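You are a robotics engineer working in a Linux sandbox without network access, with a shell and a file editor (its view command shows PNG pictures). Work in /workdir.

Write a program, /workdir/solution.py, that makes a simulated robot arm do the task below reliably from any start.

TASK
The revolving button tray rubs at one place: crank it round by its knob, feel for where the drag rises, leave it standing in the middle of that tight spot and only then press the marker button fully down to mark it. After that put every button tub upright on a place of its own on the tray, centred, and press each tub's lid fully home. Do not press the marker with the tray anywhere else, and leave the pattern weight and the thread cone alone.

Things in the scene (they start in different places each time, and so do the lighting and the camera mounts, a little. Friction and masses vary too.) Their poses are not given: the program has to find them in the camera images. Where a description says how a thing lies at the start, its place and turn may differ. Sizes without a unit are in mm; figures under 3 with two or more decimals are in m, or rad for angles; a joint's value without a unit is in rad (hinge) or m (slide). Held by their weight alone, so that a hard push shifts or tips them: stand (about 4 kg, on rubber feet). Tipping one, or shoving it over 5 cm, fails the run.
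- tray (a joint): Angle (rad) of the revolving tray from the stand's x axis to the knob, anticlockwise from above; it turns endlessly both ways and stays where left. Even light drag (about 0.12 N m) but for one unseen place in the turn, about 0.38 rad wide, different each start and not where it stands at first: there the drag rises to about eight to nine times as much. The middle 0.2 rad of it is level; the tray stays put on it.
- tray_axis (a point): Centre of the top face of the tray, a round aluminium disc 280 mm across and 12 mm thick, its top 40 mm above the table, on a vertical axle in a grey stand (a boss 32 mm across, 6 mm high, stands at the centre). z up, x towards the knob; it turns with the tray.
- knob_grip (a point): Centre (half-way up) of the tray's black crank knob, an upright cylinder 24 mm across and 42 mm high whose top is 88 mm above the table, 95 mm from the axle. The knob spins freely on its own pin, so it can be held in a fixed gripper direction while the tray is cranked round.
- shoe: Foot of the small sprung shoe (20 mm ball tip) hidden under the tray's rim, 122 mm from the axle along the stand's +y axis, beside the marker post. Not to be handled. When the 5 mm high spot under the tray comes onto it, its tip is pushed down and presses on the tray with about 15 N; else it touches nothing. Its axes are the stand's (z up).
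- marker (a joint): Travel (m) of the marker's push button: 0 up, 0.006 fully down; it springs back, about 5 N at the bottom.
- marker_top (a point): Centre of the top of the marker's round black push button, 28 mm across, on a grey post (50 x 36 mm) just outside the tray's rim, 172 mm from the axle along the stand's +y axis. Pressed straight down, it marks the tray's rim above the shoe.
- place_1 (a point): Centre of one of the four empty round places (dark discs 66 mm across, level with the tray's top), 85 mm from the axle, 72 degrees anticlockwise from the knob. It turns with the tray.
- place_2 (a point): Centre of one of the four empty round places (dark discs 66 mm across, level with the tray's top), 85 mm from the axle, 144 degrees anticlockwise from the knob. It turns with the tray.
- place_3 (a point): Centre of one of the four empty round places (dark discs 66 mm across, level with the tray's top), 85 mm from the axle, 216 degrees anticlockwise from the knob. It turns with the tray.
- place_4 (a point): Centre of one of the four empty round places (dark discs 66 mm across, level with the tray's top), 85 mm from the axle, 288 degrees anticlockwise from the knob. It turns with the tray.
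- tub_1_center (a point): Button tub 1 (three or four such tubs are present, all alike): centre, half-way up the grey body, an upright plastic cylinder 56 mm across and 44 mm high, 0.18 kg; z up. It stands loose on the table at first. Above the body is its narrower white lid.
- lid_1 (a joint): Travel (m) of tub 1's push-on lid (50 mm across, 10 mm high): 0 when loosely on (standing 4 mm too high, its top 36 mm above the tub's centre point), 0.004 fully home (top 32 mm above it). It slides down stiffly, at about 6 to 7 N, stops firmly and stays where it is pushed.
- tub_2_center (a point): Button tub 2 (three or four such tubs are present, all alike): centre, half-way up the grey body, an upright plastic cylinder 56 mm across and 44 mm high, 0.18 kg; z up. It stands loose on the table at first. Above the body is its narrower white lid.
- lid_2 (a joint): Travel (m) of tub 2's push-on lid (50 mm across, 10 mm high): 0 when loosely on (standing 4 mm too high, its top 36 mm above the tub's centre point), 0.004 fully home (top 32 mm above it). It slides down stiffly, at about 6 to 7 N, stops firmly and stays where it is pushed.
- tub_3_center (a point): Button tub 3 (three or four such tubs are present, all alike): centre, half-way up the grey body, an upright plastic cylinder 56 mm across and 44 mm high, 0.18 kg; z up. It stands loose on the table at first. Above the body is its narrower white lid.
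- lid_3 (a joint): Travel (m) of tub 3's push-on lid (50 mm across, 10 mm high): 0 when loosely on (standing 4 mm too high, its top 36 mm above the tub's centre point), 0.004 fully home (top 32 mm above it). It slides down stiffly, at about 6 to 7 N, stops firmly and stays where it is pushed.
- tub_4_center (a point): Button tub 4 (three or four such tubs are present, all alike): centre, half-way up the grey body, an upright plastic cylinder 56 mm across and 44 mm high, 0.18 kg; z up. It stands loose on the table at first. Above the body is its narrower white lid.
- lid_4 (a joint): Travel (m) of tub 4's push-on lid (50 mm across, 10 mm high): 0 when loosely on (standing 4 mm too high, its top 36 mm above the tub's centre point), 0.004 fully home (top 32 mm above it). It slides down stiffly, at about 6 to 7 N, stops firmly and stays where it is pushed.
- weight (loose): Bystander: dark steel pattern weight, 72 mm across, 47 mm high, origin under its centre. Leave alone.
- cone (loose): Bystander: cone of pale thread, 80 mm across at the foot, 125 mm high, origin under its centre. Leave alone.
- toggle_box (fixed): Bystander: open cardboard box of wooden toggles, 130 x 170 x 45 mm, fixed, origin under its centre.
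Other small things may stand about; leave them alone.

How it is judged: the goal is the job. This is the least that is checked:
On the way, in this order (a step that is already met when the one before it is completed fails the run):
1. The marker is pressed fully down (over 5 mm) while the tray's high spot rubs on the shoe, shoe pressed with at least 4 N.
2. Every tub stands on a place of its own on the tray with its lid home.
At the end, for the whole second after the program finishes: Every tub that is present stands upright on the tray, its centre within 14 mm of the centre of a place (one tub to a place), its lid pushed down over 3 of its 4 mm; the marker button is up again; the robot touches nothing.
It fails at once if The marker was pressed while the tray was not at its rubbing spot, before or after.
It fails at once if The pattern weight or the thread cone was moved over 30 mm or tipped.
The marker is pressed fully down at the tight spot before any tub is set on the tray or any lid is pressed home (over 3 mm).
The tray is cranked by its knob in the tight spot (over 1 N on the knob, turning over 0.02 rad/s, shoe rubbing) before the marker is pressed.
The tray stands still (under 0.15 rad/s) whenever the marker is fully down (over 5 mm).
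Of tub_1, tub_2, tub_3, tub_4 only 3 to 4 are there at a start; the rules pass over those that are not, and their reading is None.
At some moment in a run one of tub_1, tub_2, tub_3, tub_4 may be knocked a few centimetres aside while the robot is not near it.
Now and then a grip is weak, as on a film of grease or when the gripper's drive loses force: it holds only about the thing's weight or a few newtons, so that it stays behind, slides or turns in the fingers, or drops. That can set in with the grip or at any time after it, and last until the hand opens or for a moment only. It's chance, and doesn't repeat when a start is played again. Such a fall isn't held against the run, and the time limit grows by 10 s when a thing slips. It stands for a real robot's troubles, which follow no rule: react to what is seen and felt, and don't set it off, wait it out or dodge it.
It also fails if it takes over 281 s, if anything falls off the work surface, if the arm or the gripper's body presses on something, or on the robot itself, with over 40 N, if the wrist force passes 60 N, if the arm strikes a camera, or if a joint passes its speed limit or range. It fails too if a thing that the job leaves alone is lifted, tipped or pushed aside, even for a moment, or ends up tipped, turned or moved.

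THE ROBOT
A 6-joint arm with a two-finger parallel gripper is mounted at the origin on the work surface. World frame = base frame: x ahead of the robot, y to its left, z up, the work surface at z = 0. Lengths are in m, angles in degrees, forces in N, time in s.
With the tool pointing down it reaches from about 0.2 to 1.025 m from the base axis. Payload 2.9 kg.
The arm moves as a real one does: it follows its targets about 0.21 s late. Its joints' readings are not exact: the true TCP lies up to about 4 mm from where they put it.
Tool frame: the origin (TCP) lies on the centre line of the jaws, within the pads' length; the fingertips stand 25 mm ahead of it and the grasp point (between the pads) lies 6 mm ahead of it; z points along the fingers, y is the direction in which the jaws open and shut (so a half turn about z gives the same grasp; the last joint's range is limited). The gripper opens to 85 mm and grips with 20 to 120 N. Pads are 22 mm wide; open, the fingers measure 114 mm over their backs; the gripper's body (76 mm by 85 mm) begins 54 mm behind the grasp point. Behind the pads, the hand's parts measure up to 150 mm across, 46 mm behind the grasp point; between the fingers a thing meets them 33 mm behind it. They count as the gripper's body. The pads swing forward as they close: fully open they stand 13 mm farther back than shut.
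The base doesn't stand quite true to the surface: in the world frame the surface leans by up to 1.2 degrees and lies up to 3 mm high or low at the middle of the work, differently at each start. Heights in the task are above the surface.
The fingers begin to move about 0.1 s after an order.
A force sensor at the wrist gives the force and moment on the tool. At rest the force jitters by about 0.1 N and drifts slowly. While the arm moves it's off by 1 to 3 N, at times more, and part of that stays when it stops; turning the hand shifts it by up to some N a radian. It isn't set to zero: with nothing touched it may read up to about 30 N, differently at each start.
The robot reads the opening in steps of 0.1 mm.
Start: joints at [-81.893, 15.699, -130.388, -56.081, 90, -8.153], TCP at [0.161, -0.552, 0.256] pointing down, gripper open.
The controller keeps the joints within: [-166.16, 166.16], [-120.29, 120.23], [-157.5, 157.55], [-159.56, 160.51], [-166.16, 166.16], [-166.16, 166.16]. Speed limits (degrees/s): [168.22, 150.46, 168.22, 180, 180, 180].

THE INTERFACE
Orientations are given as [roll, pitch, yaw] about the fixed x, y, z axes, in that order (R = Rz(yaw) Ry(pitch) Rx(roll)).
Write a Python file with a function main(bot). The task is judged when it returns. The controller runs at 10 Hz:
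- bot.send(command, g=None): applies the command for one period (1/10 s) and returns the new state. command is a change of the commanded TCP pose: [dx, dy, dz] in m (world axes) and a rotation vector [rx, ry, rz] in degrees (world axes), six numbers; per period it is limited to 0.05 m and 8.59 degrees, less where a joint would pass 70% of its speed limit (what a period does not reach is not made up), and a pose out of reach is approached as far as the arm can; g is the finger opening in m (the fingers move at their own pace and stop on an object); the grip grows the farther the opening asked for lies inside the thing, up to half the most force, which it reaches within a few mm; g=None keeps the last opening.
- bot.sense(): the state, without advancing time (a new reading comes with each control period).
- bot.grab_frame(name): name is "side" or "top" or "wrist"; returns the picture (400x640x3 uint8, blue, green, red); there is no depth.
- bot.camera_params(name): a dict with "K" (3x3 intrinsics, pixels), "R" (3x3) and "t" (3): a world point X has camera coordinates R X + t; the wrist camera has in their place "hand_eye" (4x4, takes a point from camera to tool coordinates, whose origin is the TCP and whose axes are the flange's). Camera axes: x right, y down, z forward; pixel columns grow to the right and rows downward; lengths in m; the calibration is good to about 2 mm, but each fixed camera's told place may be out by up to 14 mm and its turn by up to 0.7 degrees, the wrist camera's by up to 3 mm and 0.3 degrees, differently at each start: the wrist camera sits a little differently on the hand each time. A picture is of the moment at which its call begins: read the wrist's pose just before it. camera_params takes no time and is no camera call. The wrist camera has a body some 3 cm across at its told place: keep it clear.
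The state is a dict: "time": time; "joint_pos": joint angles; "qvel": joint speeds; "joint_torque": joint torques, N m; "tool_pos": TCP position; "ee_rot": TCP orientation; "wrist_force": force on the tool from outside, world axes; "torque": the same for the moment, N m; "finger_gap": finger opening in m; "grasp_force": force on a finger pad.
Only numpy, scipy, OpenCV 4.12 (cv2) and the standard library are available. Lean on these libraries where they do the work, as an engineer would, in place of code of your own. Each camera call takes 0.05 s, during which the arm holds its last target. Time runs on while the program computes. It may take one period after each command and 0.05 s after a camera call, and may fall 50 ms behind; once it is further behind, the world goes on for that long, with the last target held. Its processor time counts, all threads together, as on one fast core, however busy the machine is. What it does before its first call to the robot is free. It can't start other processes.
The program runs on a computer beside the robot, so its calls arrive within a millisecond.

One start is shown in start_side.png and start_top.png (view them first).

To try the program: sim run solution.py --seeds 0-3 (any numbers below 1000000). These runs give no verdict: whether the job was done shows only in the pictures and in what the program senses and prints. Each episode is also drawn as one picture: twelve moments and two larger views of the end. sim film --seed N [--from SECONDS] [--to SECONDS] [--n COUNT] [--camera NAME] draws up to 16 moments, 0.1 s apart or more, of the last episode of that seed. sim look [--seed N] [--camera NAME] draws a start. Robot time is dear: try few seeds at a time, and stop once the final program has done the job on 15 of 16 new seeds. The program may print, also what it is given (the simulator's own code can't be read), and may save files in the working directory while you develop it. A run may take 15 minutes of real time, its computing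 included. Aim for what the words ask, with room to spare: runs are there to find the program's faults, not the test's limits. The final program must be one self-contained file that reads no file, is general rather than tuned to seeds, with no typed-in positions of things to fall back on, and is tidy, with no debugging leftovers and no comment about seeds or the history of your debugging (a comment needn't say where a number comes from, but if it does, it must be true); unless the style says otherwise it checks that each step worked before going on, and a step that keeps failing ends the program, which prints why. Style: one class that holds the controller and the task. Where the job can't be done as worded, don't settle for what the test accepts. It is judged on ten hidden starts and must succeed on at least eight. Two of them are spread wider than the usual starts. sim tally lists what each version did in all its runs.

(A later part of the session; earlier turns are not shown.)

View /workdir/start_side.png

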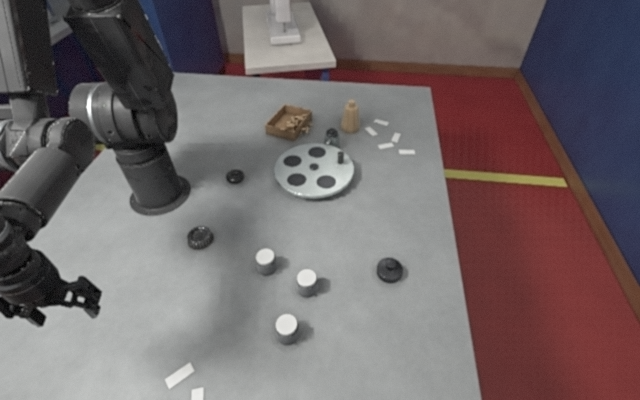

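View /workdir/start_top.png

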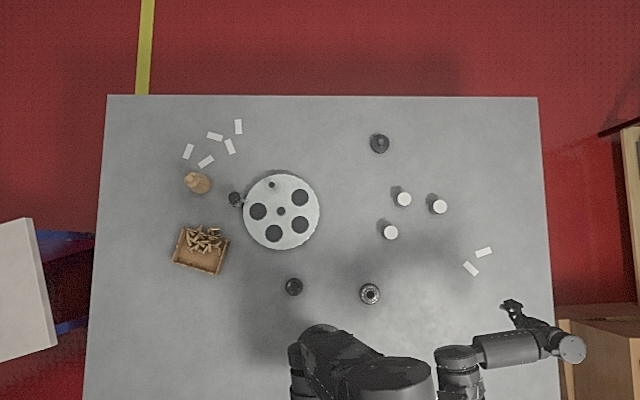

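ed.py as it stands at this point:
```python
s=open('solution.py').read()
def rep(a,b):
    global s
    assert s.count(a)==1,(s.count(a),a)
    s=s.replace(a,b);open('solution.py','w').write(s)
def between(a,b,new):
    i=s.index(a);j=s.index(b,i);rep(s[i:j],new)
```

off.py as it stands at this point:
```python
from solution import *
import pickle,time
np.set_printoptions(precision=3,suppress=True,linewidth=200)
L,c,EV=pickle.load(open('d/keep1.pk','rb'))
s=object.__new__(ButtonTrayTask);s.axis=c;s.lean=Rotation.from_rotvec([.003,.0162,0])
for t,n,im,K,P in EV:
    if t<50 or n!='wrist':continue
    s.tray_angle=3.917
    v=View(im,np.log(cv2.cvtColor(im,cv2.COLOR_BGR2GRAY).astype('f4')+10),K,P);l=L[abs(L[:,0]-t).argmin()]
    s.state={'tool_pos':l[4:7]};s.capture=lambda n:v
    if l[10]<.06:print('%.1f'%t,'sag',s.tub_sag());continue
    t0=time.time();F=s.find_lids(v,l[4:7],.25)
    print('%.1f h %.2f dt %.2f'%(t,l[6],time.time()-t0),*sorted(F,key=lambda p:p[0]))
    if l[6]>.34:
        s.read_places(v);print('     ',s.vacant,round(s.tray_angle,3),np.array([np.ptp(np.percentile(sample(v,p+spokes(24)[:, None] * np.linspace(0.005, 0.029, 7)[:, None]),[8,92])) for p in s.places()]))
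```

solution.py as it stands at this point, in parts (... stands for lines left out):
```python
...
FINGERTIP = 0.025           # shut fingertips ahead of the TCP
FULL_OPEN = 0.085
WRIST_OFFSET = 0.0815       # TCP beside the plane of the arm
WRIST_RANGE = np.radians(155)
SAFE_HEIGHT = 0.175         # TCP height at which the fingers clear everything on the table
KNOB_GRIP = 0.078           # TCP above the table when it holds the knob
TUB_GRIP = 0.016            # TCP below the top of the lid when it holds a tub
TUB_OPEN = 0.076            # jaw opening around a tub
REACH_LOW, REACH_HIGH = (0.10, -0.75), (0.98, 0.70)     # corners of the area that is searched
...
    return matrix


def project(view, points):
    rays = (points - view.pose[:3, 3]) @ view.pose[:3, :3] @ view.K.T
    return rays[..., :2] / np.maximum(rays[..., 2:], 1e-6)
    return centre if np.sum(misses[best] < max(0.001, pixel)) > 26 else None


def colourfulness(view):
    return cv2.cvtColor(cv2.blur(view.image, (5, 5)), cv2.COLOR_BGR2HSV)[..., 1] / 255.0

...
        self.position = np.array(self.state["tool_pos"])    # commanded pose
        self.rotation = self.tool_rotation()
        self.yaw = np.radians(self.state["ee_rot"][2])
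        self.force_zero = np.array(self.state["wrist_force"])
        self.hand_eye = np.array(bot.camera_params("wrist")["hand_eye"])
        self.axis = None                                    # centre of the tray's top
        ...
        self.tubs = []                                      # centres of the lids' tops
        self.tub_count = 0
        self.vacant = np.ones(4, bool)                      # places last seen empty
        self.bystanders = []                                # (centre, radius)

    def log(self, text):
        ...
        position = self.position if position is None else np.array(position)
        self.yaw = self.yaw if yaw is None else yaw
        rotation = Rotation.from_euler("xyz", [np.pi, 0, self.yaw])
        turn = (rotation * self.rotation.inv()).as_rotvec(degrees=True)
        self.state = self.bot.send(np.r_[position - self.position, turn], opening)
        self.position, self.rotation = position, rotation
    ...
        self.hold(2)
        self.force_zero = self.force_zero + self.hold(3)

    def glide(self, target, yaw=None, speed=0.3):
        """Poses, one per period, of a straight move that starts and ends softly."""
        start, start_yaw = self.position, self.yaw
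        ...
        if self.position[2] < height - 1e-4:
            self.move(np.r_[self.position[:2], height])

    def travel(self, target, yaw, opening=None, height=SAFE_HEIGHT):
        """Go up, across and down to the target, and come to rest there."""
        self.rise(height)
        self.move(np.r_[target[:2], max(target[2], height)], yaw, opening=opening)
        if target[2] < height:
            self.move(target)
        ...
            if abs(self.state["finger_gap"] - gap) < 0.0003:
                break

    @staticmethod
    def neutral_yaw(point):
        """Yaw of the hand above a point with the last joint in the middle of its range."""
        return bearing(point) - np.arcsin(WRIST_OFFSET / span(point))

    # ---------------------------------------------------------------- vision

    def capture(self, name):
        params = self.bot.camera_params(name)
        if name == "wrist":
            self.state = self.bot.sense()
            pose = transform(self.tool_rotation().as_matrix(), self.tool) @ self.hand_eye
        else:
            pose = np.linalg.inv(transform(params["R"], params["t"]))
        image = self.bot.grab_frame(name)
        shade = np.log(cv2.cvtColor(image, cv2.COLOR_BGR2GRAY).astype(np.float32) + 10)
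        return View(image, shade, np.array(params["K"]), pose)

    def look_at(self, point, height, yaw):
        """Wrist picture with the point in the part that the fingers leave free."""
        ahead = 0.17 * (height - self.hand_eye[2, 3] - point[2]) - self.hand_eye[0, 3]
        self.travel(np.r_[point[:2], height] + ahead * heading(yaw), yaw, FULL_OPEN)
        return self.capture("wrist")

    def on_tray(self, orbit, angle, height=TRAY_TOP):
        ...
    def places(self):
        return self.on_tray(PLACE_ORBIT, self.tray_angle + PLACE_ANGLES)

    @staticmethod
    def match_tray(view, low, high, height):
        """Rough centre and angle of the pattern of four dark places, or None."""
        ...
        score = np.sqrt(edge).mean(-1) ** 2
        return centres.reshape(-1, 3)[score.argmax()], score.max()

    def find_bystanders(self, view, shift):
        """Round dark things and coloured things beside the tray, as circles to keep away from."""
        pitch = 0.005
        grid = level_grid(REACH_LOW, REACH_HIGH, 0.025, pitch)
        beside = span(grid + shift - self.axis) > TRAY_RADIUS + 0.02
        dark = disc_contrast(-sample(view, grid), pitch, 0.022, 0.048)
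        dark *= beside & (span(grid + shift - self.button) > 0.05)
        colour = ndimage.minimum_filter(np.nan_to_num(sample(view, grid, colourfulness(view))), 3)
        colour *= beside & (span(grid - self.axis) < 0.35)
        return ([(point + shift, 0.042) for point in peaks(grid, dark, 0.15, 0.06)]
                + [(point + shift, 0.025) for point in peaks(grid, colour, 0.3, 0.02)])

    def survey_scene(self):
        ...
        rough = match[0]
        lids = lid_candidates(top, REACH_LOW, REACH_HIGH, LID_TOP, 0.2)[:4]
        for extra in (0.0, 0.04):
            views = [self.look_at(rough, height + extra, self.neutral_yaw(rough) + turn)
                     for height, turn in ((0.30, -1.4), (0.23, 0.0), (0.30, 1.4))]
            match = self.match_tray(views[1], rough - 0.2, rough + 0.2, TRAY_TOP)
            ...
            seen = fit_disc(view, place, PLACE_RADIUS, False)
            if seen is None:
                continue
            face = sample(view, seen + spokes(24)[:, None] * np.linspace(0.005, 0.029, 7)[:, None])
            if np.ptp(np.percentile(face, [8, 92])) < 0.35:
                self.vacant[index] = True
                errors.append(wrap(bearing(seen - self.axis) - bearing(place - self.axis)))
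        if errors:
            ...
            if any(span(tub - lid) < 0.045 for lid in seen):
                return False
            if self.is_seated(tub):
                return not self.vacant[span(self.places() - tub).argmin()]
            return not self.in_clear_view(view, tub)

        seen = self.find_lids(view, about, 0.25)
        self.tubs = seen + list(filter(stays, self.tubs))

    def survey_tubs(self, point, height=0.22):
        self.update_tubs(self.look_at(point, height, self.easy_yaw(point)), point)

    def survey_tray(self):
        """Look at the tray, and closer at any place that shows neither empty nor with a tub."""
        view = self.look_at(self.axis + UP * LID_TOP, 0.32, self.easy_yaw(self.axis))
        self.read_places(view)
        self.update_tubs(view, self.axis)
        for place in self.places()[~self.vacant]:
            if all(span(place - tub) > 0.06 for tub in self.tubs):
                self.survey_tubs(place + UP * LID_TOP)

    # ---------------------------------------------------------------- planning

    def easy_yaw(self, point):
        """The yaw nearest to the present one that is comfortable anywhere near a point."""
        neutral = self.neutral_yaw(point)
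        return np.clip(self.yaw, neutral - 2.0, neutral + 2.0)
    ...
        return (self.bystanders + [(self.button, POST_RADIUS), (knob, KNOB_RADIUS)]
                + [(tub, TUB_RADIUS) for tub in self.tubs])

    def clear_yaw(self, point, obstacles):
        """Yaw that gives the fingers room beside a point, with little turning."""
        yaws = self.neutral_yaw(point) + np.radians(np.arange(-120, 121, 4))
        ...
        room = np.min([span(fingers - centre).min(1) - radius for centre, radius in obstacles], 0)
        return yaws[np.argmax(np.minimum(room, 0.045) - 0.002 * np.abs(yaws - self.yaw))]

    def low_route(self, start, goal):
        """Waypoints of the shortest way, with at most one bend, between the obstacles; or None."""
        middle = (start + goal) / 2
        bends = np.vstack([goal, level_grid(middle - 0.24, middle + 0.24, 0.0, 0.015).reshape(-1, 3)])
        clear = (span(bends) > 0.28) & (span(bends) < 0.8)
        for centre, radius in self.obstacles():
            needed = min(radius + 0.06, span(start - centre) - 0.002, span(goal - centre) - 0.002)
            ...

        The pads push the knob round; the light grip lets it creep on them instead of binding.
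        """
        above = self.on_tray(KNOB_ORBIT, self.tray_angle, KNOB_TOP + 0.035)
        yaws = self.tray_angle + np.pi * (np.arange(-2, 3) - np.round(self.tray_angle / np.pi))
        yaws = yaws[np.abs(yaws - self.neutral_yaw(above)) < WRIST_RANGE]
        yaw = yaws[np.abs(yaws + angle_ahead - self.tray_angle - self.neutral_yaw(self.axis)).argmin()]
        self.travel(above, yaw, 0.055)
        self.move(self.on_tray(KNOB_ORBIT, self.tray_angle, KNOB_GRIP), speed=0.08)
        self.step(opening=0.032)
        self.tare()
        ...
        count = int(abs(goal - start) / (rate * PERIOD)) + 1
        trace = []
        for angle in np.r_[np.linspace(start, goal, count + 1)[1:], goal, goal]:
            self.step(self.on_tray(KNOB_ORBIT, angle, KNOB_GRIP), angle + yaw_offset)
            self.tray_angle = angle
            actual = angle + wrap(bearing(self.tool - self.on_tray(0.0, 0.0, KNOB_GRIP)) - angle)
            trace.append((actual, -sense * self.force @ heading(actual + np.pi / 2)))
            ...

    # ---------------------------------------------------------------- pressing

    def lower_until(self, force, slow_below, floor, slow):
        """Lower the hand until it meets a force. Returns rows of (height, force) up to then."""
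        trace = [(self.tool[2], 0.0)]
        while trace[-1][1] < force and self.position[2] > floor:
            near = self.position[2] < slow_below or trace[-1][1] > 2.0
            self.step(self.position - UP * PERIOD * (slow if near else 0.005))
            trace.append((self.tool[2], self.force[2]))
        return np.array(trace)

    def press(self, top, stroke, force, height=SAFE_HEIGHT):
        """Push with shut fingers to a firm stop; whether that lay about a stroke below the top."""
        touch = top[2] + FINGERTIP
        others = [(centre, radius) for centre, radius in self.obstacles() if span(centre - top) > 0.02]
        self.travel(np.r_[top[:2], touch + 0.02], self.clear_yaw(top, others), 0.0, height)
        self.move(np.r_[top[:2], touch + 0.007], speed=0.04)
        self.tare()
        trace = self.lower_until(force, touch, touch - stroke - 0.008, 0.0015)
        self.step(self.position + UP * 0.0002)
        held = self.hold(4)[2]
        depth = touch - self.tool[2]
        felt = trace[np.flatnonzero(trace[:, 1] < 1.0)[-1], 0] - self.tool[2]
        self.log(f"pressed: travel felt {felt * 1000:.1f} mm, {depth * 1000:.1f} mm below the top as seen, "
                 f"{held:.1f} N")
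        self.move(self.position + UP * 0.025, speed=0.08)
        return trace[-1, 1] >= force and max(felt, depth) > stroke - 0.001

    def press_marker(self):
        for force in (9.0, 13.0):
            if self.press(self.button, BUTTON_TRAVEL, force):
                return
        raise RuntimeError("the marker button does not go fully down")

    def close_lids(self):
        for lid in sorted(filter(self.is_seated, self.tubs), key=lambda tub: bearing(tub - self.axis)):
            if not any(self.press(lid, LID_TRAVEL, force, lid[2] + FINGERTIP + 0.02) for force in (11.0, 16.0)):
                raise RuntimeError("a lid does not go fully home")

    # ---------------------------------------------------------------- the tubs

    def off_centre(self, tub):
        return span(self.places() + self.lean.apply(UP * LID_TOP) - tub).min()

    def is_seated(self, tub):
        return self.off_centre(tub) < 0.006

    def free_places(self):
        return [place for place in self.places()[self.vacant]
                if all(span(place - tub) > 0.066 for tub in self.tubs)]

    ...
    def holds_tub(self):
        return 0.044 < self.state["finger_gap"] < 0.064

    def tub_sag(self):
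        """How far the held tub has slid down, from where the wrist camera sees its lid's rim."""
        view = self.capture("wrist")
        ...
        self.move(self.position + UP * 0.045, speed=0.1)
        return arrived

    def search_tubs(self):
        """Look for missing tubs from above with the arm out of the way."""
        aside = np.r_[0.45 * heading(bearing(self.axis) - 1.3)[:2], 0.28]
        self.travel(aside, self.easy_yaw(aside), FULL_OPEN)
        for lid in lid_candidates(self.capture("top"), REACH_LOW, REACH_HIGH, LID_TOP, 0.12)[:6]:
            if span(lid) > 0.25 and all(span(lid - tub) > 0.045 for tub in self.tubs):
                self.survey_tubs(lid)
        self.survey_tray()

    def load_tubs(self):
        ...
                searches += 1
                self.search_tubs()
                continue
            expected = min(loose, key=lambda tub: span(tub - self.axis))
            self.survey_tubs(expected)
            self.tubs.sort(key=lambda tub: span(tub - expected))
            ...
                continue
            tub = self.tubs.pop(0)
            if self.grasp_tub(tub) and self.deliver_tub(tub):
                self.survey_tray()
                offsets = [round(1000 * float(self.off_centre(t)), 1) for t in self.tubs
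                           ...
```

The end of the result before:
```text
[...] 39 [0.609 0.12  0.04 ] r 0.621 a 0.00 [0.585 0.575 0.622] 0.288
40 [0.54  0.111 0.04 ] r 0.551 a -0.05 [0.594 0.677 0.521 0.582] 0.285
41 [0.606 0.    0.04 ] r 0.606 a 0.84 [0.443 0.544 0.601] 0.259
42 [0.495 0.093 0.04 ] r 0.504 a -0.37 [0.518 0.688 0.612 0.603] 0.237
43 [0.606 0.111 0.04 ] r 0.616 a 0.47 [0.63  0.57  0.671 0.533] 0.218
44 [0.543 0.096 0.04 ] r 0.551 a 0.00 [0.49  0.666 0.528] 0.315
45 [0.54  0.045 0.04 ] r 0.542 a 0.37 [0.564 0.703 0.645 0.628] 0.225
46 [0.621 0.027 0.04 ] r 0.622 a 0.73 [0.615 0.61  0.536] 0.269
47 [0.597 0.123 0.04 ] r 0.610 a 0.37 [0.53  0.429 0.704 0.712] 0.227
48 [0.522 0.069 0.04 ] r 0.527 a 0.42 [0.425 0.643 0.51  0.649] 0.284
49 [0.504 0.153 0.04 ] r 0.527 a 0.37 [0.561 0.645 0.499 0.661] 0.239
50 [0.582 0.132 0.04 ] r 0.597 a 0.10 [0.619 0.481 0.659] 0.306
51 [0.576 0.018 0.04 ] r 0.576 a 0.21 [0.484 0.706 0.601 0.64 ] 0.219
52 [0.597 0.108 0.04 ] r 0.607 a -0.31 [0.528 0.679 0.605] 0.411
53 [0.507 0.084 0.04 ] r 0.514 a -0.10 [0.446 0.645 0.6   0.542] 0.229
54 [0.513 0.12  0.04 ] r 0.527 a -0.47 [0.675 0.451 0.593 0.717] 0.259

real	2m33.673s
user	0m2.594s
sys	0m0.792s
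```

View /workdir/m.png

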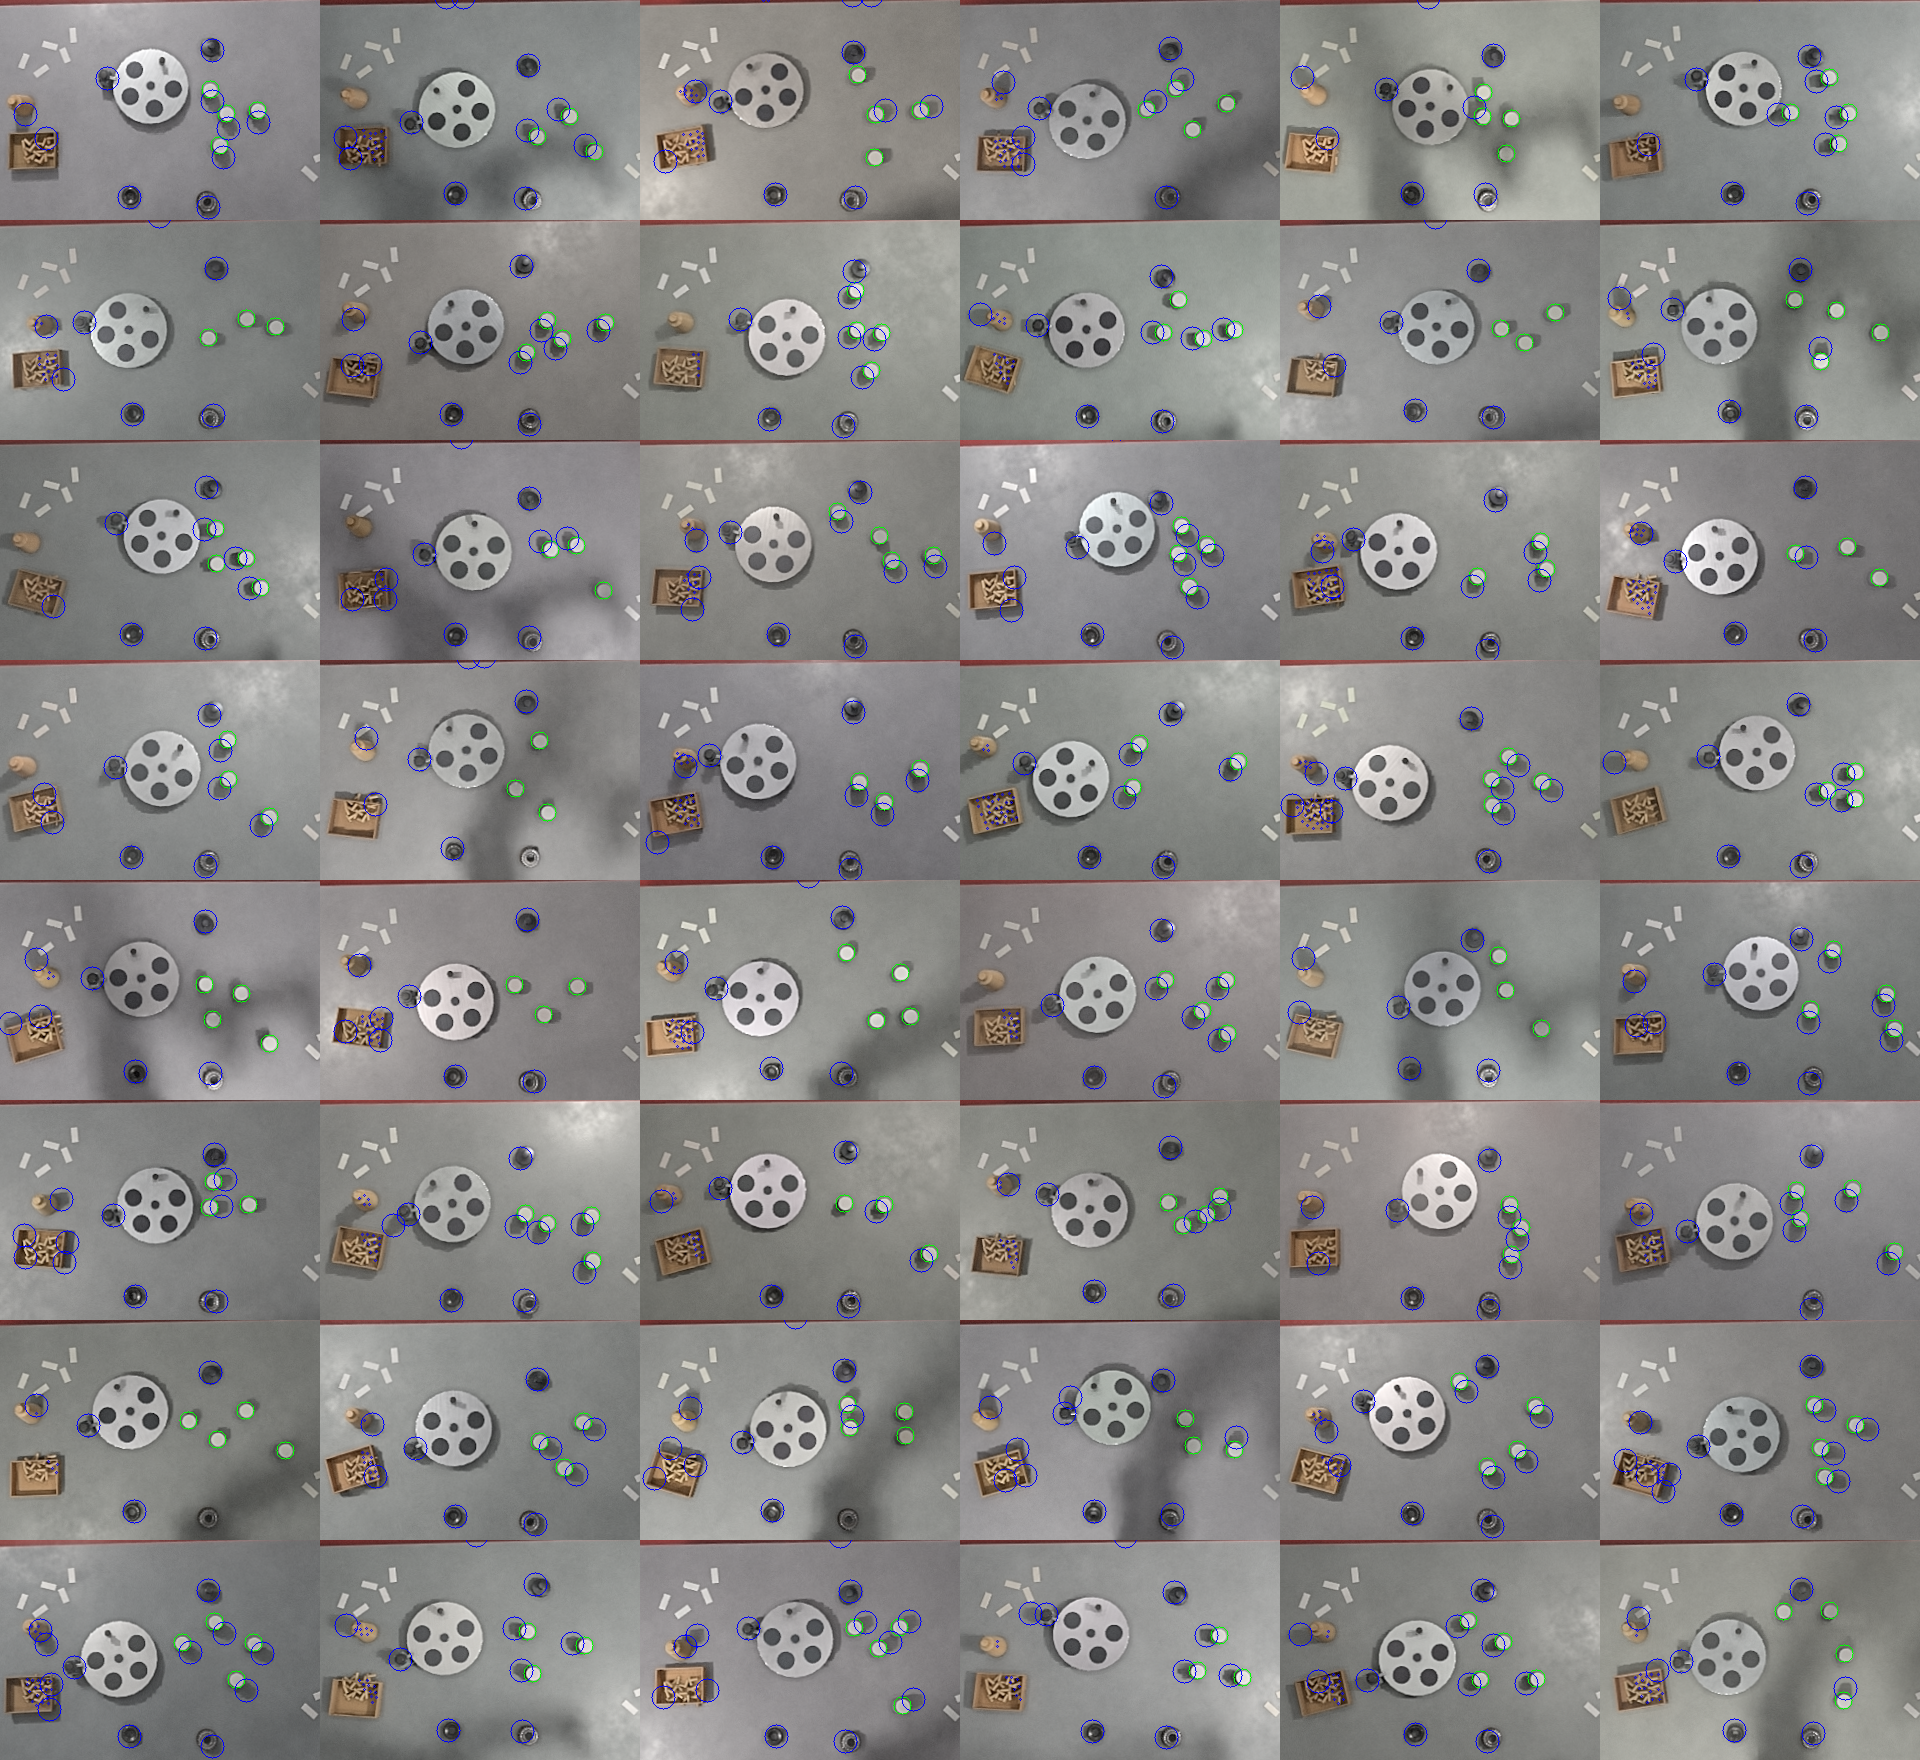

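```bash
cd /workdir; python3 - <<'E'
import pickle,numpy as np
from scipy.optimize import least_squares
np.set_printoptions(precision=4,suppress=True,linewidth=200)
L=np.vstack([pickle.load(open(f'd/{f}.pk','rb'))[0] for f in('r_17615','r_6876','r_35812')])
q=np.radians(L[:,12:]);r=L[:,4]*np.cos(q[:,0])+L[:,5]*np.sin(q[:,0])
a=q[:,1];b=a-q[:,2];t=b+q[:,3]-np.pi/2;print(np.degrees([t.min(),t.max()]))
def f(x):
    h=x[5]*np.sin(q[:,4])+x[6]*np.cos(q[:,4])
    return np.r_[x[0]+x[2]*np.sin(a)+x[3]*np.sin(b)+x[4]*np.cos(t)-h*np.sin(t)-r, x[1]+x[2]*np.cos(a)+x[3]*np.cos(b)-x[4]*np.sin(t)-h*np.cos(t)-L[:,6]]
R=least_squares(f,[0,.4,.47,.37,.23,.3,0]);x=R.x;print(x,R.fun.std())
for j in(157.5,155.5,154):print(j,np.sqrt(x[2]**2+x[3]**2+2*x[2]*x[3]*np.cos(np.radians(j))))
E
```

```text
[-1.2542  2.2073]
[ 0.      0.3215  0.458   0.3667  0.2407  0.2019 -0.    ] 1.3577838002885037e-16
157.5 0.18416335116799679
155.5 0.1964469351420522
154 0.20577308083006346
```

```bash
cd /workdir; python3 - <<'E'
from ed import rep,between
rep("WRIST_RANGE =","""SHOULDER_HEIGHT = 0.3215
HAND_AHEAD, HAND_BELOW = 0.2407, 0.2019     # TCP from the fourth joint, with the tool pointing down
TIGHTEST_FOLD = 0.191       # shoulder to fourth joint, with the elbow a degree short of its limit
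WRIST_RANGE =""")
rep("KNOB_GRIP = 0.078","KNOB_GRIP = 0.081");rep("TUB_GRIP = 0.016","TUB_GRIP = 0.013")
between('''    @staticmethod
    def neutral_yaw''','    # ------','')
import ed
ed.s=ed.s.replace("self.neutral_yaw","neutral_yaw")
rep("def project(",'''def neutral_yaw(point):
    """Yaw of the hand above a point with the last joint in the middle of its range."""
    return bearing(point) - np.arcsin(WRIST_OFFSET / span(point))


def least_lean(point):
    """How far the tool must point in towards the base to reach a point; negative if it need not."""
    ahead, below = np.sqrt(span(point) ** 2 - WRIST_OFFSET ** 2), SHOULDER_HEIGHT - point[2]
    reach, hand = np.hypot(ahead, below), np.hypot(HAND_AHEAD, HAND_BELOW)
    spread = np.arccos(min((reach ** 2 + hand ** 2 - TIGHTEST_FOLD ** 2) / (2 * reach * hand), 1.0))
    return spread + np.arctan2(HAND_AHEAD, HAND_BELOW) - np.arctan2(ahead, below)


def jaw_pitch(point, yaw):
    """Turn about the jaws' axis that gives that lean and leaves the pads' faces upright."""
    share = np.cos(yaw - neutral_yaw(point))
    return max(least_lean(point), 0.0) * share / max(share ** 2, 0.25)


def project(''')
rep("        self.force_zero = np.array","        self.pitch = 0.0\n        self.force_zero = np.array")
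between("    def step(","        turn = (rotation",'''    def step(self, position=None, yaw=None, pitch=None, opening=None):
        """Command a pose for one period, leaning the tool in if the elbow cannot fold far enough."""
        position = self.position if position is None else np.array(position)
        self.yaw = self.yaw if yaw is None else yaw
        self.pitch = self.pitch if pitch is None else pitch
        neutral = neutral_yaw(position)
        lean = max(least_lean(position) - self.pitch * np.cos(self.yaw - neutral), 0.0)
        rotation = (Rotation.from_rotvec(lean * heading(neutral + np.pi / 2))
                    * Rotation.from_euler("xyz", [np.pi, self.pitch, self.yaw]))
''')
between("    def glide(","    def rise",'''    def glide(self, target, yaw=None, pitch=None, speed=0.3):
        """Poses, one per period, of a straight move that starts and ends softly."""
        start = np.r_[self.position, self.yaw, self.pitch]
        change = np.r_[target, self.yaw if yaw is None else yaw, self.pitch if pitch is None else pitch] - start
        length = np.linalg.norm(change[:3])
        duration = max(np.pi / 2 * length / speed, 2.0 * np.sqrt(length),
                       1.1 * np.hypot(change[3], 3 * change[4]), PERIOD)
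        if any(least_lean(point) > 0 for point in np.linspace(self.position, target, 7)):
            duration *= 1.4     # the folded arm's joints turn fast
        shares = (1 - np.cos(np.linspace(0, np.pi, int(np.ceil(duration / PERIOD)) + 1)[1:])) / 2
        return [(pose[:3], pose[3], pose[4]) for pose in start + np.outer(shares, change)]

    def move(self, target, yaw=None, pitch=None, speed=0.3, opening=None):
        for pose in self.glide(target, yaw, pitch, speed):
            self.step(*pose, opening)

''')
rep("opening=None, height=SAFE_HEIGHT):","opening=None, height=SAFE_HEIGHT, pitch=0.0):")
rep("height)], yaw, opening=opening)","height)], yaw, pitch, opening=opening)")
between("        ahead = 0.17","        return self.capture",'''        for level in np.arange(height, 0.4, 0.01):
            ahead = 0.17 * (level - self.hand_eye[2, 3] - point[2]) - self.hand_eye[0, 3]
            target = np.r_[point[:2], level] + ahead * heading(yaw)
            if least_lean(target) < 0:
                break
        self.travel(target, yaw, FULL_OPEN)
''')
rep("        self.travel(above, yaw, 0.055)\n","        self.travel(above, yaw, 0.055, pitch=jaw_pitch(grip, yaw))\n")
rep("        above = self.on_tray(KNOB_ORBIT, self.tray_angle, KNOB_TOP + 0.035)\n","        grip, above = (self.on_tray(KNOB_ORBIT, self.tray_angle, z) for z in (KNOB_GRIP, KNOB_TOP + 0.04))\n")
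rep("self.move(self.on_tray(KNOB_ORBIT, self.tray_angle, KNOB_GRIP), speed=0.08)","self.move(grip, speed=0.08)")
rep("            self.step(self.on_tray(KNOB_ORBIT, angle, KNOB_GRIP), angle + yaw_offset)\n","            grip, yaw = self.on_tray(KNOB_ORBIT, angle, KNOB_GRIP), angle + yaw_offset\n            self.step(grip, yaw, jaw_pitch(grip, yaw))\n")
# vision
rep("def colourfulness",'''def shade_range(view, centre, inner, outer):
    """Low, middle and high log brightness on a level ring."""
    points = centre + spokes(24)[:, None] * np.linspace(inner, outer, 6)[:, None]
    return np.percentile(sample(view, points), [10, 50, 90])


def colourfulness''')
between("            face = sample(view, seen","                self.vacant[index]",'''            low, middle, high = shade_range(view, seen, 0.005, PLACE_RADIUS - 0.004)
            around = shade_range(view, seen, PLACE_RADIUS + 0.003, PLACE_RADIUS + 0.008)[1]
            if high - low < 0.45 and middle < around - 0.2 and high < around:
''')
rep("        seen = self.find_lids(view, about, 0.25)\n",'''        def is_white(lid):
            low, middle, high = shade_range(view, lid, 0.003, LID_RADIUS - 0.004)
            return high - low < 0.4 and middle > np.median(view.shade[:260]) - 0.1

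        seen = list(filter(is_white, self.find_lids(view, about, 0.25)))
        for lid in seen:
            self.vacant &= span(self.places() - lid) > 0.04
''')
between("    def survey_tubs","    def survey_tray",'''    def survey_tubs(self, point, height=0.22):
        """Look for a tub near a point, from a second side if need be; its index, or None."""
        yaw = self.easy_yaw(point)
        for level, angle in ((height, yaw), (height + 0.07, yaw - np.copysign(1.5, yaw - neutral_yaw(point)))):
            self.update_tubs(self.look_at(point, level, angle), point)
            distances = [span(tub - point) for tub in self.tubs]
            if min(distances, default=np.inf) < 0.07:
                return int(np.argmin(distances))
        return None

''')
between("    def clear_yaw","    def low_route",'''    def clear_yaw(self, point, obstacles, leaning=False):
        """Yaw that gives the fingers room beside a point, with little turning.

        A hand that has to lean with a tub also wants its jaws across the plane of the arm.
        """
        turns = np.radians(np.arange(-120, 121, 4))
        yaws = neutral_yaw(point) + turns
        fingers = point + heading(yaws + np.pi / 2)[:, None] * np.array([-0.05, -0.035, 0.035, 0.05])[:, None]
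        room = np.min([span(fingers - centre).min(1) - radius for centre, radius in obstacles], 0)
        awkward = 0.02 * turns ** 2 if leaning else 0.002 * np.abs(yaws - self.yaw)
        return yaws[np.argmax(np.minimum(room, 0.045) + 5 * np.minimum(room, 0.018) - awkward)]

''')
rep("clear = (span(bends) > 0.28) & (span(bends) < 0.8)","clear = (span(bends) >= min(span(goal), 0.44)) & (span(bends) < 0.85)")
rep('''    def find_bystanders(self, view, shift):''','''    def find_bystanders(self, view, shift):''')
rep("        dark *= beside & (span(grid + shift - self.button) > 0.05)\n","        for known in self.tubs + [self.button]:\n            dark *= beside & (span(grid + shift - known) > 0.068)\n")
rep("peaks(grid, colour, 0.3, 0.02)","peaks(grid, colour, 0.25, 0.02)")
between("    def lower_until","    # ---------------------------------------------------------------- the tubs",'''    def lower_until(self, force, slow_below, floor, slow):
        """Lower the hand until it meets a force. Returns rows of (height, force) up to then."""
        trace, stride = [(self.tool[2], 0.0)], 0.0
        while trace[-1][1] < force and self.position[2] > floor:
            near = self.position[2] < slow_below or trace[-1][1] > 2.0
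            stride = PERIOD * (slow if near else 0.005)
            self.step(self.position - UP * stride)
            trace.append((self.tool[2], self.force[2]))
        self.step(self.position + UP * 1.5 * stride)    # take back what the lagging arm has yet to do
        return np.array(trace)

    def press(self, top, stroke, force, height=SAFE_HEIGHT):
        """Push on a top with shut fingers; the travel felt up to a firm stop, or None if there is none."""
        touch = top[2] + FINGERTIP
        others = [(centre, radius) for centre, radius in self.obstacles() if span(centre - top) > 0.02]
        self.travel(np.r_[top[:2], touch + 0.022], self.clear_yaw(top, others), 0.0, height)
        self.move(np.r_[top[:2], touch + 0.011], speed=0.04)
        self.tare()
        trace = self.lower_until(force, touch + 0.001, touch - stroke - 0.009, 0.0015)
        held = self.hold(4)[2]
        felt = trace[np.flatnonzero(trace[:, 1] < 1.0)[-1], 0] - self.tool[2]
        self.log(f"pressed {felt * 1000:.1f} mm down, ending at {held:.1f} N")
        self.move(self.position + UP * 0.025, speed=0.08)
        return felt if trace[-1, 1] >= force else None

    def press_marker(self):
        for force in (9.0, 12.0, 15.0):
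            travel = self.press(self.button, BUTTON_TRAVEL, force)
            if travel is not None and travel > BUTTON_TRAVEL - 0.0012:
                return
        raise RuntimeError("the marker button does not go fully down")

    def close_lid(self, lid):
        """Home is a firm stop after the full travel, or one that bears over twice the sliding force."""
        height = lid[2] + FINGERTIP + 0.022
        travel = self.press(lid, LID_TRAVEL, 11.0, height)
        if travel is None or travel < LID_TRAVEL - 0.0007:
            if self.press(lid, LID_TRAVEL, 16.0, height) is None:
                raise RuntimeError("a lid does not go fully home")

    def close_lids(self):
        for lid in sorted(filter(self.is_seated, self.tubs), key=self.place_index):
            if not self.closed[self.place_index(lid)]:
                self.close_lid(lid)
                self.closed[self.place_index(lid)] = True

''')
rep("        self.bystanders = [] ","        self.closed = np.zeros(4, bool)                     # places whose tub has its lid home\n        self.bystanders = [] ")
rep("self.vacant[span(self.places() - tub).argmin()]","self.vacant[self.place_index(tub)]")
rep("    def off_centre",'''    def place_index(self, point):
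        return span(self.places() - point).argmin()

    def off_centre''')
between("    def tub_sag","    def search_tubs",'''    def grasp_tub(self, tub, yaw, pitch):
        """Check where the tub is from just above it and close on its body; whether it is held."""
        self.travel(tub + UP * 0.05, yaw, FULL_OPEN, pitch=pitch)
        self.tare()
        near = [lid for lid in self.find_lids(self.capture("wrist"), tub, 0.06) if span(lid - tub) < 0.012]
        if not near:
            return False
        self.move(near[0] + UP * 0.03, opening=TUB_OPEN)
        for pose in self.glide(near[0] - UP * TUB_GRIP, speed=0.06):
            self.step(*pose)
            if np.linalg.norm(self.force) > 8:
                self.step(self.tool + UP * 0.005)
                return False
        self.settle()
        self.step(opening=0.062)
        self.step(opening=0.056)
        self.set_jaws(0.04)
        return self.holds_tub()

    def carry(self, target, yaw=None):
        """Move the held tub, stopping if the jaws move; whether it is still in the hand."""
        gap = self.state["finger_gap"]
        for pose in self.glide(target, yaw, speed=0.22):
            self.step(*pose)
            if abs(self.state["finger_gap"] - gap) > 0.003:
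                self.hold(3)
                if not self.holds_tub():
                    return False
                self.log("the tub has slid in the fingers")
                self.move(self.position + UP * 0.015)
                return self.carry(target + UP * 0.015, yaw)
        return self.holds_tub()

    def set_down(self, place):
        """Feel for the tray, from high enough for a tub that has slid, and let go."""
        seat = place + UP * (LID_TOP - TUB_GRIP)
        by_the_lid = self.state["finger_gap"] < 0.052
        if not self.carry(seat + UP * (0.04 if by_the_lid else 0.024)):
            return False
        self.settle()
        self.tare()
        self.lower_until(3.0, seat[2] + 0.003, seat[2] - 0.009, 0.0025)
        self.set_jaws(TUB_OPEN)
        self.move(self.position + UP * 0.045, speed=0.1)
        return True

    def transfer(self, tub):
        """Take a tub to a free place; whether it stayed in the hand all the way."""
        self.vacant |= span(self.places() - tub) < 0.066
        place = self.choose_place(tub)
        # The elbow folds most at the level at which the fourth joint passes the shoulder.
        ends = [np.r_[point[:2], SHOULDER_HEIGHT - HAND_BELOW - 0.02] for point in (tub, place)]
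        leaning = max(map(least_lean, ends)) > 0
        rim = [(self.axis, TRAY_RADIUS)] if span(tub - self.axis) > TRAY_RADIUS else []
        yaws = [self.clear_yaw(tub, self.obstacles() + rim, leaning),
                self.clear_yaw(place, self.obstacles(), leaning)]
        if not self.grasp_tub(tub, yaws[0], np.clip(max(map(jaw_pitch, ends, yaws)), 0.0, 0.45)):
            return False
        self.closed[self.place_index(place)] = False
        route = self.low_route(tub, place)
        height = place[2] + LID_TOP - TUB_GRIP + (0.03 if route else 0.095)
        return (self.carry(np.r_[self.position[:2], height])
                and all(self.carry(np.r_[point[:2], self.position[2]], yaws[1]) for point in route or [place])
                and self.set_down(place))

''')
rep("0.45 * heading(bearing(self.axis) - 1.3)[:2], 0.28]","0.55 * heading(bearing(self.axis) - 1.45)[:2], 0.32]")
rep("if span(lid) > 0.25 and","if span(lid) > 0.33 and")
between("            expected = min(loose","                self.survey_tray()",'''            index = self.survey_tubs(min(loose, key=lambda tub: span(tub - self.axis)))
            if index is None or self.is_seated(self.tubs[index]):
                continue
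            if self.transfer(self.tubs.pop(index)):
''')
rep("self.off_centre(tub) < 0.006","self.off_centre(tub) < 0.007")
E
sed -i 's/tub_sag/set_down/' dbg_tail.py; sed -i 's/if l\[10\]<.06:print.*/if l[10]<.06:continue/' off.py; python3 off.py | grep -E 'True|False' | head -8
python3 -c "
from solution import *
for r in (.36,.38,.4,.42,.44,.46):print(r,np.degrees([least_lean(np.array([r,0,z])) for z in (.04,.08,.1,.12,.175,.22,.26,.3,.32)]).round(1))"
cat solution.py dbg_tail.py > dbg.py; time sim run dbg.py --seeds 3,15,32,48
```

```text
      [ True  True False  True] 3.919 [0.054 0.083 1.074 0.112]
      [ True  True False  True] 3.914 [0.058 0.088 0.967 0.112]
      [ True  True False False] 3.915 [0.064 0.087 0.89  0.81 ]
      [ True False False False] 3.915 [0.058 0.952 0.863 0.828]
      [ True False False False] 3.915 [0.066 0.827 0.878 0.822]
      [ True False False  True] 3.963 [0.06  0.86  0.91  0.167]
      [False False False  True] 3.959 [0.719 0.866 1.048 0.156]
      [False False False  True] 3.966 [0.747 0.841 1.044 0.162]
0.36 [19.4 19.  18.3 17.2 12.8  7.7  2.3 -3.7 -6.9]
0.38 [14.6 14.9 14.3 13.5  9.5  4.9 -0.1 -5.8 -8.8]
0.4 [  9.1  10.3  10.1   9.5   6.1   1.8  -2.8  -8.1 -10.9]
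0.42 [  1.3   5.1   5.3   5.    2.3  -1.5  -5.8 -10.7 -13.4]
0.44 [ -6.9  -2.   -0.6  -0.2  -1.9  -5.2  -9.1 -13.7 -16.3]
0.46 [ -8.1 -11.9 -10.9  -7.3  -6.9  -9.5 -13.  -17.3 -19.7]
seed 3: ran (187.77 s, 0.62 s of it while the program computed)
  peaks (forces smoothed over 0.04 s; joint_speed as a share of its limit): {'wrist_N': 29.19, 'joint_speed': 0.48}
  printed:
    [  8.9 s] tray at [0.5393 0.0765 0.0381] (misfit 0.17 mm), marker at [0.5219 0.2473 0.086 ] (contrast 0.095), 4 tubs
    [ 14.9 s]    take_knob  -> True gap 0.0241 gf 2.7
    [ 23.7 s]    search_spot  -> None gap 0.0241 gf 1.8
    [ 33.4 s]    take_knob  -> True gap 0.0241 gf 3.5
    [ 37.2 s]    search_spot  -> 3.5112771535158736 gap 0.0241 gf 1.3
    [ 42.4 s] drag of 9.1 N from 3.407 to 3.691 rad
    [ 47.1 s] drag of 8.5 N from 3.363 to 3.667 rad
    [ 52.6 s] tight spot's middle at 3.532 rad, tray left at 3.528 rad
    [ 63.4 s] pressed 6.3 mm down, ending at 12.5 N
    [ 71.8 s]    grasp_tub (array([ 0.5177, -0.1359,  0.054 ]), np.float64(0.56771055850895), np.float64(0.0)) -> True gap 0.0542 gf 60.1
    [ 71.8 s]    low_route  -> [array([0.5841, 0.1486, 0.0395])] gap 0.0542 gf 60.1
    [ 82.4 s]    set_down  -> True gap 0.0760 gf 0.0
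    [ 84.7 s] tub set down; the tubs on the tray are [0.3] mm off centre
    [ 91.3 s]    grasp_tub (array([ 0.6023, -0.1425,  0.0556]), np.float64(-0.2248392503215562), np.float64(0.0)) -> True gap 0.0543 gf 59.2
    [ 91.3 s]    low_route  -> [array([0.5434, 0.0145, 0.    ]), array([0.4845, 0.1415, 0.0375])] gap 0.0543 gf 59.2
    [101.8 s]    set_down  -> True gap 0.0760 gf 0.0
    [103.9 s] tub set down; the tubs on the tray are [0.1, 0.7] mm off centre
    [111.0 s]    grasp_tub (array([ 0.5299, -0.2939,  0.0531]), np.float64(0.4058070925354943), np.float64(0.0)) -> True gap 0.0543 gf 58.9
    [111.0 s]    low_route  -> [array([0.6218, 0.0561, 0.0395])] gap 0.0543 gf 58.9
    [122.0 s]    set_down  -> True gap 0.0760 gf 0.0
    [124.2 s] tub set down; the tubs on the tray are [0.7, 0.2, 0.2] mm off centre
    [131.6 s]    grasp_tub (array([ 0.3739, -0.2663,  0.0502]), np.float64(-0.378610641786137), np.float64(0.0)) -> True gap 0.0543 gf 59.9
    [131.6 s]    low_route  -> [array([ 0.5454, -0.0083,  0.0376])] gap 0.0543 gf 59.9
    [142.4 s]    set_down  -> True gap 0.0760 gf 0.0
    [144.5 s] tub set down; the tubs on the tray are [0.9, 0.5, 2.1, 0.4] mm off centre
    [153.7 s] pressed 3.8 mm down, ending at 13.8 N
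    [163.8 s] pressed 4.4 mm down, ending at 13.3 N
    [174.3 s] pressed 3.6 mm down, ending at 14.9 N
    [183.9 s] pressed 3.5 mm down, ending at 16.5 N
    [186.4 s] done: tight spot marked, 4 tubs centred on their places, lids home
    d/r_5538.pk
seed 15: ran (196.85 s, 0.8 s of it while the program computed)
  peaks (forces smoothed over 0.04 s; joint_speed as a share of its limit): {'wrist_N': 21.42, 'joint_speed': 0.48}
  printed:
    [  8.7 s] tray at [0.5162 0.0433 0.0389] (misfit 0.16 mm), marker at [0.5791 0.2025 0.0904] (contrast 0.091), 4 tubs
    [ 14.5 s]    take_knob  -> True gap 0.0241 gf 3.3
    [ 22.5 s]    search_spot  -> None gap 0.0241 gf 1.5
    [ 32.2 s]    take_knob  -> True gap 0.0241 gf 2.7
    [ 38.0 s]    search_spot  -> 4.129317078519451 gap 0.0241 gf 0.7
    [ 43.2 s] drag of 7.5 N from 4.016 to 4.323 rad
    [ 47.9 s] drag of 7.4 N from 3.983 to 4.283 rad
    [ 53.4 s] tight spot's middle at 4.151 rad, tray left at 4.164 rad
    [ 65.5 s] pressed 6.1 mm down, ending at 12.6 N
    [ 74.2 s]    grasp_tub (array([ 0.5314, -0.2119,  0.0528]), np.float64(1.0134986079062638), np.float64(0.0)) -> True gap 0.0542 gf 60.2
    [ 74.2 s]    low_route  -> [array([ 0.5504, -0.087 ,  0.    ]), array([0.5094, 0.128 , 0.0403])] gap 0.0542 gf 60.2
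    [ 85.5 s]    set_down  -> True gap 0.0760 gf 0.0
    [ 87.6 s] tub set down; the tubs on the tray are [1.8] mm off centre
    [ 94.9 s]    grasp_tub (array([ 0.3868, -0.2551,  0.0514]), np.float64(1.0553085673337173), np.float64(-0.0)) -> True gap 0.0542 gf 60.8
    [ 94.9 s]    low_route  -> [array([ 0.5358, -0.0746,  0.    ]), array([0.5947, 0.0758, 0.0398])] gap 0.0542 gf 60.8
    [106.4 s]    set_down  -> True gap 0.0760 gf 0.0
    [110.4 s] tub set down; the tubs on the tray are [1.6, 2.4] mm off centre
    [118.2 s]    grasp_tub (array([ 0.7086, -0.2357,  0.0531]), np.float64(0.19783538993073968), np.float64(0.0008146547717458041)) -> True gap 0.0542 gf 60.6
    [118.2 s]    low_route  -> [array([0.5411, 0.0037, 0.    ]), array([0.4336, 0.0631, 0.0389])] gap 0.0542 gf 60.6
    [130.1 s]    set_down  -> True gap 0.0760 gf 0.0
    [132.2 s] tub set down; the tubs on the tray are [1.7, 1.9, 2.4] mm off centre
    [139.4 s]    grasp_tub (array([ 0.519 , -0.3025,  0.0512]), np.float64(-0.03548319228627317), np.float64(0.0)) -> True gap 0.0542 gf 60.2
    [139.4 s]    low_route  -> [array([ 0.5716, -0.0212,  0.0381])] gap 0.0542 gf 60.2
    [149.8 s]    set_down  -> True gap 0.0760 gf 0.0
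    [153.6 s] tub set down; the tubs on the tray are [2.4, 0.6, 3.3, 2.9] mm off centre
    [162.4 s] pressed 3.9 mm down, ending at 13.6 N
    [172.7 s] pressed 3.4 mm down, ending at 13.7 N
    [183.5 s] pressed 3.7 mm down, ending at 15.3 N
    [193.0 s] pressed 4.0 mm down, ending at 16.1 N
    [195.4 s] done: tight spot marked, 4 tubs centred on their places, lids home
    d/r_18742.pk
seed 32: ran (138.68 s, 0.63 s of it while the program computed)
  peaks (forces smoothed over 0.04 s; joint_speed as a share of its limit): {'wrist_N': 26.01, 'joint_speed': 0.44}
  printed:
    [  9.0 s] tray at [0.5028 0.0897 0.0417] (misfit 0.18 mm), marker at [0.5234 0.2603 0.0817] (contrast 0.112), 3 tubs
    [ 14.6 s]    take_knob  -> True gap 0.0239 gf 2.0
    [ 18.4 s]    search_spot  -> 1.1817365963569806 gap 0.0239 gf 4.8
    [ 23.8 s] drag of 8.5 N from 1.064 to 1.360 rad
    [ 28.6 s] drag of 8.0 N from 1.024 to 1.317 rad
    [ 34.3 s] tight spot's middle at 1.191 rad, tray left at 1.202 rad
    [ 42.1 s] pressed 6.4 mm down, ending at 13.6 N
    [ 50.6 s]    grasp_tub (array([ 0.5338, -0.1199,  0.0596]), np.float64(1.1653518532882408), np.float64(0.0)) -> True gap 0.0542 gf 59.2
    [ 50.6 s]    low_route  -> [array([0.5876, 0.085 , 0.0425])] gap 0.0542 gf 59.2
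    [ 60.7 s]    set_down  -> True gap 0.0760 gf 0.0
    [ 63.0 s] tub set down; the tubs on the tray are [1.5] mm off centre
    [ 71.6 s]    grasp_tub (array([ 0.445 , -0.2301,  0.0586]), np.float64(-0.6407000261973446), np.float64(0.026007729786667655)) -> True gap 0.0542 gf 60.5
    [ 71.6 s]    low_route  -> [array([0.4314, 0.0435, 0.041 ])] gap 0.0542 gf 60.5
    [ 83.2 s]    set_down  -> True gap 0.0760 gf 0.0
    [ 85.3 s] tub set down; the tubs on the tray are [2.3, 1.5] mm off centre
    [ 92.7 s]    grasp_tub (array([ 0.5444, -0.3551,  0.0593]), np.float64(-0.07543169636424507), np.float64(0.0)) -> True gap 0.0542 gf 59.8
    [ 92.7 s]    low_route  -> [array([0.5246, 0.0075, 0.0418])] gap 0.0542 gf 59.8
    [103.9 s]    set_down  -> True gap 0.0760 gf 0.0
    [106.0 s] tub set down; the tubs on the tray are [1.7, 1.4, 1.1] mm off centre
    [115.6 s] pressed 4.2 mm down, ending at 15.7 N
    [125.2 s] pressed 3.9 mm down, ending at 15.1 N
    [134.6 s] pressed 3.9 mm down, ending at 13.4 N
    [137.3 s] done: tight spot marked, 3 tubs centred on their places, lids home
    d/r_38511.pk
seed 48: ran (168.92 s, 0.92 s of it while the program computed)
  peaks (forces smoothed over 0.04 s; joint_speed as a share of its limit): {'wrist_N': 22.68, 'joint_speed': 0.46}
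  printed:
    [  8.7 s] tray at [0.5211 0.0609 0.0355] (misfit 0.22 mm), marker at [0.4854 0.2294 0.08  ] (contrast 0.093), 4 tubs
    [ 13.9 s]    take_knob  -> True gap 0.0239 gf 3.2
    [ 19.1 s]    search_spot  -> 1.9439609213780633 gap 0.0239 gf 3.0
    [ 24.4 s] drag of 8.0 N from 1.829 to 2.139 rad
    [ 29.2 s] drag of 7.5 N from 1.800 to 2.093 rad
    [ 34.7 s] tight spot's middle at 1.965 rad, tray left at 1.959 rad
    [ 43.9 s] pressed 6.7 mm down, ending at 12.7 N
    [ 52.5 s]    grasp_tub (array([ 0.6191, -0.2075,  0.0551]), np.float64(1.5759791113683086), np.float64(-0.0)) -> True gap 0.0543 gf 63.3
    [ 52.5 s]    low_route  -> [array([0.5859, 0.1158, 0.0351])] gap 0.0543 gf 63.3
    [ 64.1 s]    set_down  -> True gap 0.0760 gf 0.0
    [ 66.3 s] tub set down; the tubs on the tray are [0.5] mm off centre
    [ 73.5 s]    grasp_tub (array([ 0.4601, -0.2255,  0.0554]), np.float64(0.9203636532371435), np.float64(0.0)) -> True gap 0.0544 gf 60.1
    [ 73.5 s]    low_route  -> [array([0.4363, 0.0545, 0.0357])] gap 0.0544 gf 60.1
    [ 84.4 s]    set_down  -> True gap 0.0760 gf 0.0
    [ 86.4 s] tub set down; the tubs on the tray are [0.5, 1.1] mm off centre
    [ 96.9 s]    grasp_tub (array([ 0.3585, -0.2359,  0.0556]), np.float64(-0.7731669678749683), np.float64(0.049046594038165914)) -> True gap 0.0544 gf 60.7
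    [ 96.9 s]    low_route  -> [array([0.5934, 0.0162, 0.0357])] gap 0.0544 gf 60.7
    [109.6 s]    set_down  -> True gap 0.0760 gf 0.0
    [111.9 s] tub set down; the tubs on the tray are [0.9, 0.2, 0.5] mm off centre
    [119.4 s]    grasp_tub (array([ 0.5421, -0.3561,  0.0561]), np.float64(-0.6374465642291278), np.float64(0.0)) -> True gap 0.0544 gf 60.8
    [119.4 s]    low_route  -> [array([ 0.501 , -0.0217,  0.0361])] gap 0.0544 gf 60.8
    [130.9 s]    set_down  -> True gap 0.0760 gf 0.0
    [133.1 s] tub set down; the tubs on the tray are [1.6, 0.4, 1.1, 0.5] mm off centre
    [140.8 s] pressed 4.2 mm down, ending at 16.5 N
    [148.5 s] pressed 4.3 mm down, ending at 16.0 N
    [156.8 s] pressed 4.2 mm down, ending at 14.5 N
    [164.8 s] pressed 3.3 mm down, ending at 14.2 N
    [167.5 s] done: tight spot marked, 4 tubs centred on their places, lids home
    d/r_1252.pk
seed 3 drawn, picture: /workdir/pics/film_15_3.png
seed 15 drawn, picture: /workdir/pics/film_15_15.png
seed 32 drawn, picture: /workdir/pics/film_15_32.png
seed 48 drawn, picture: /workdir/pics/film_15_48.png
4 run

real	5m2.968s
user	0m0.053s
sys	0m0.021s
```

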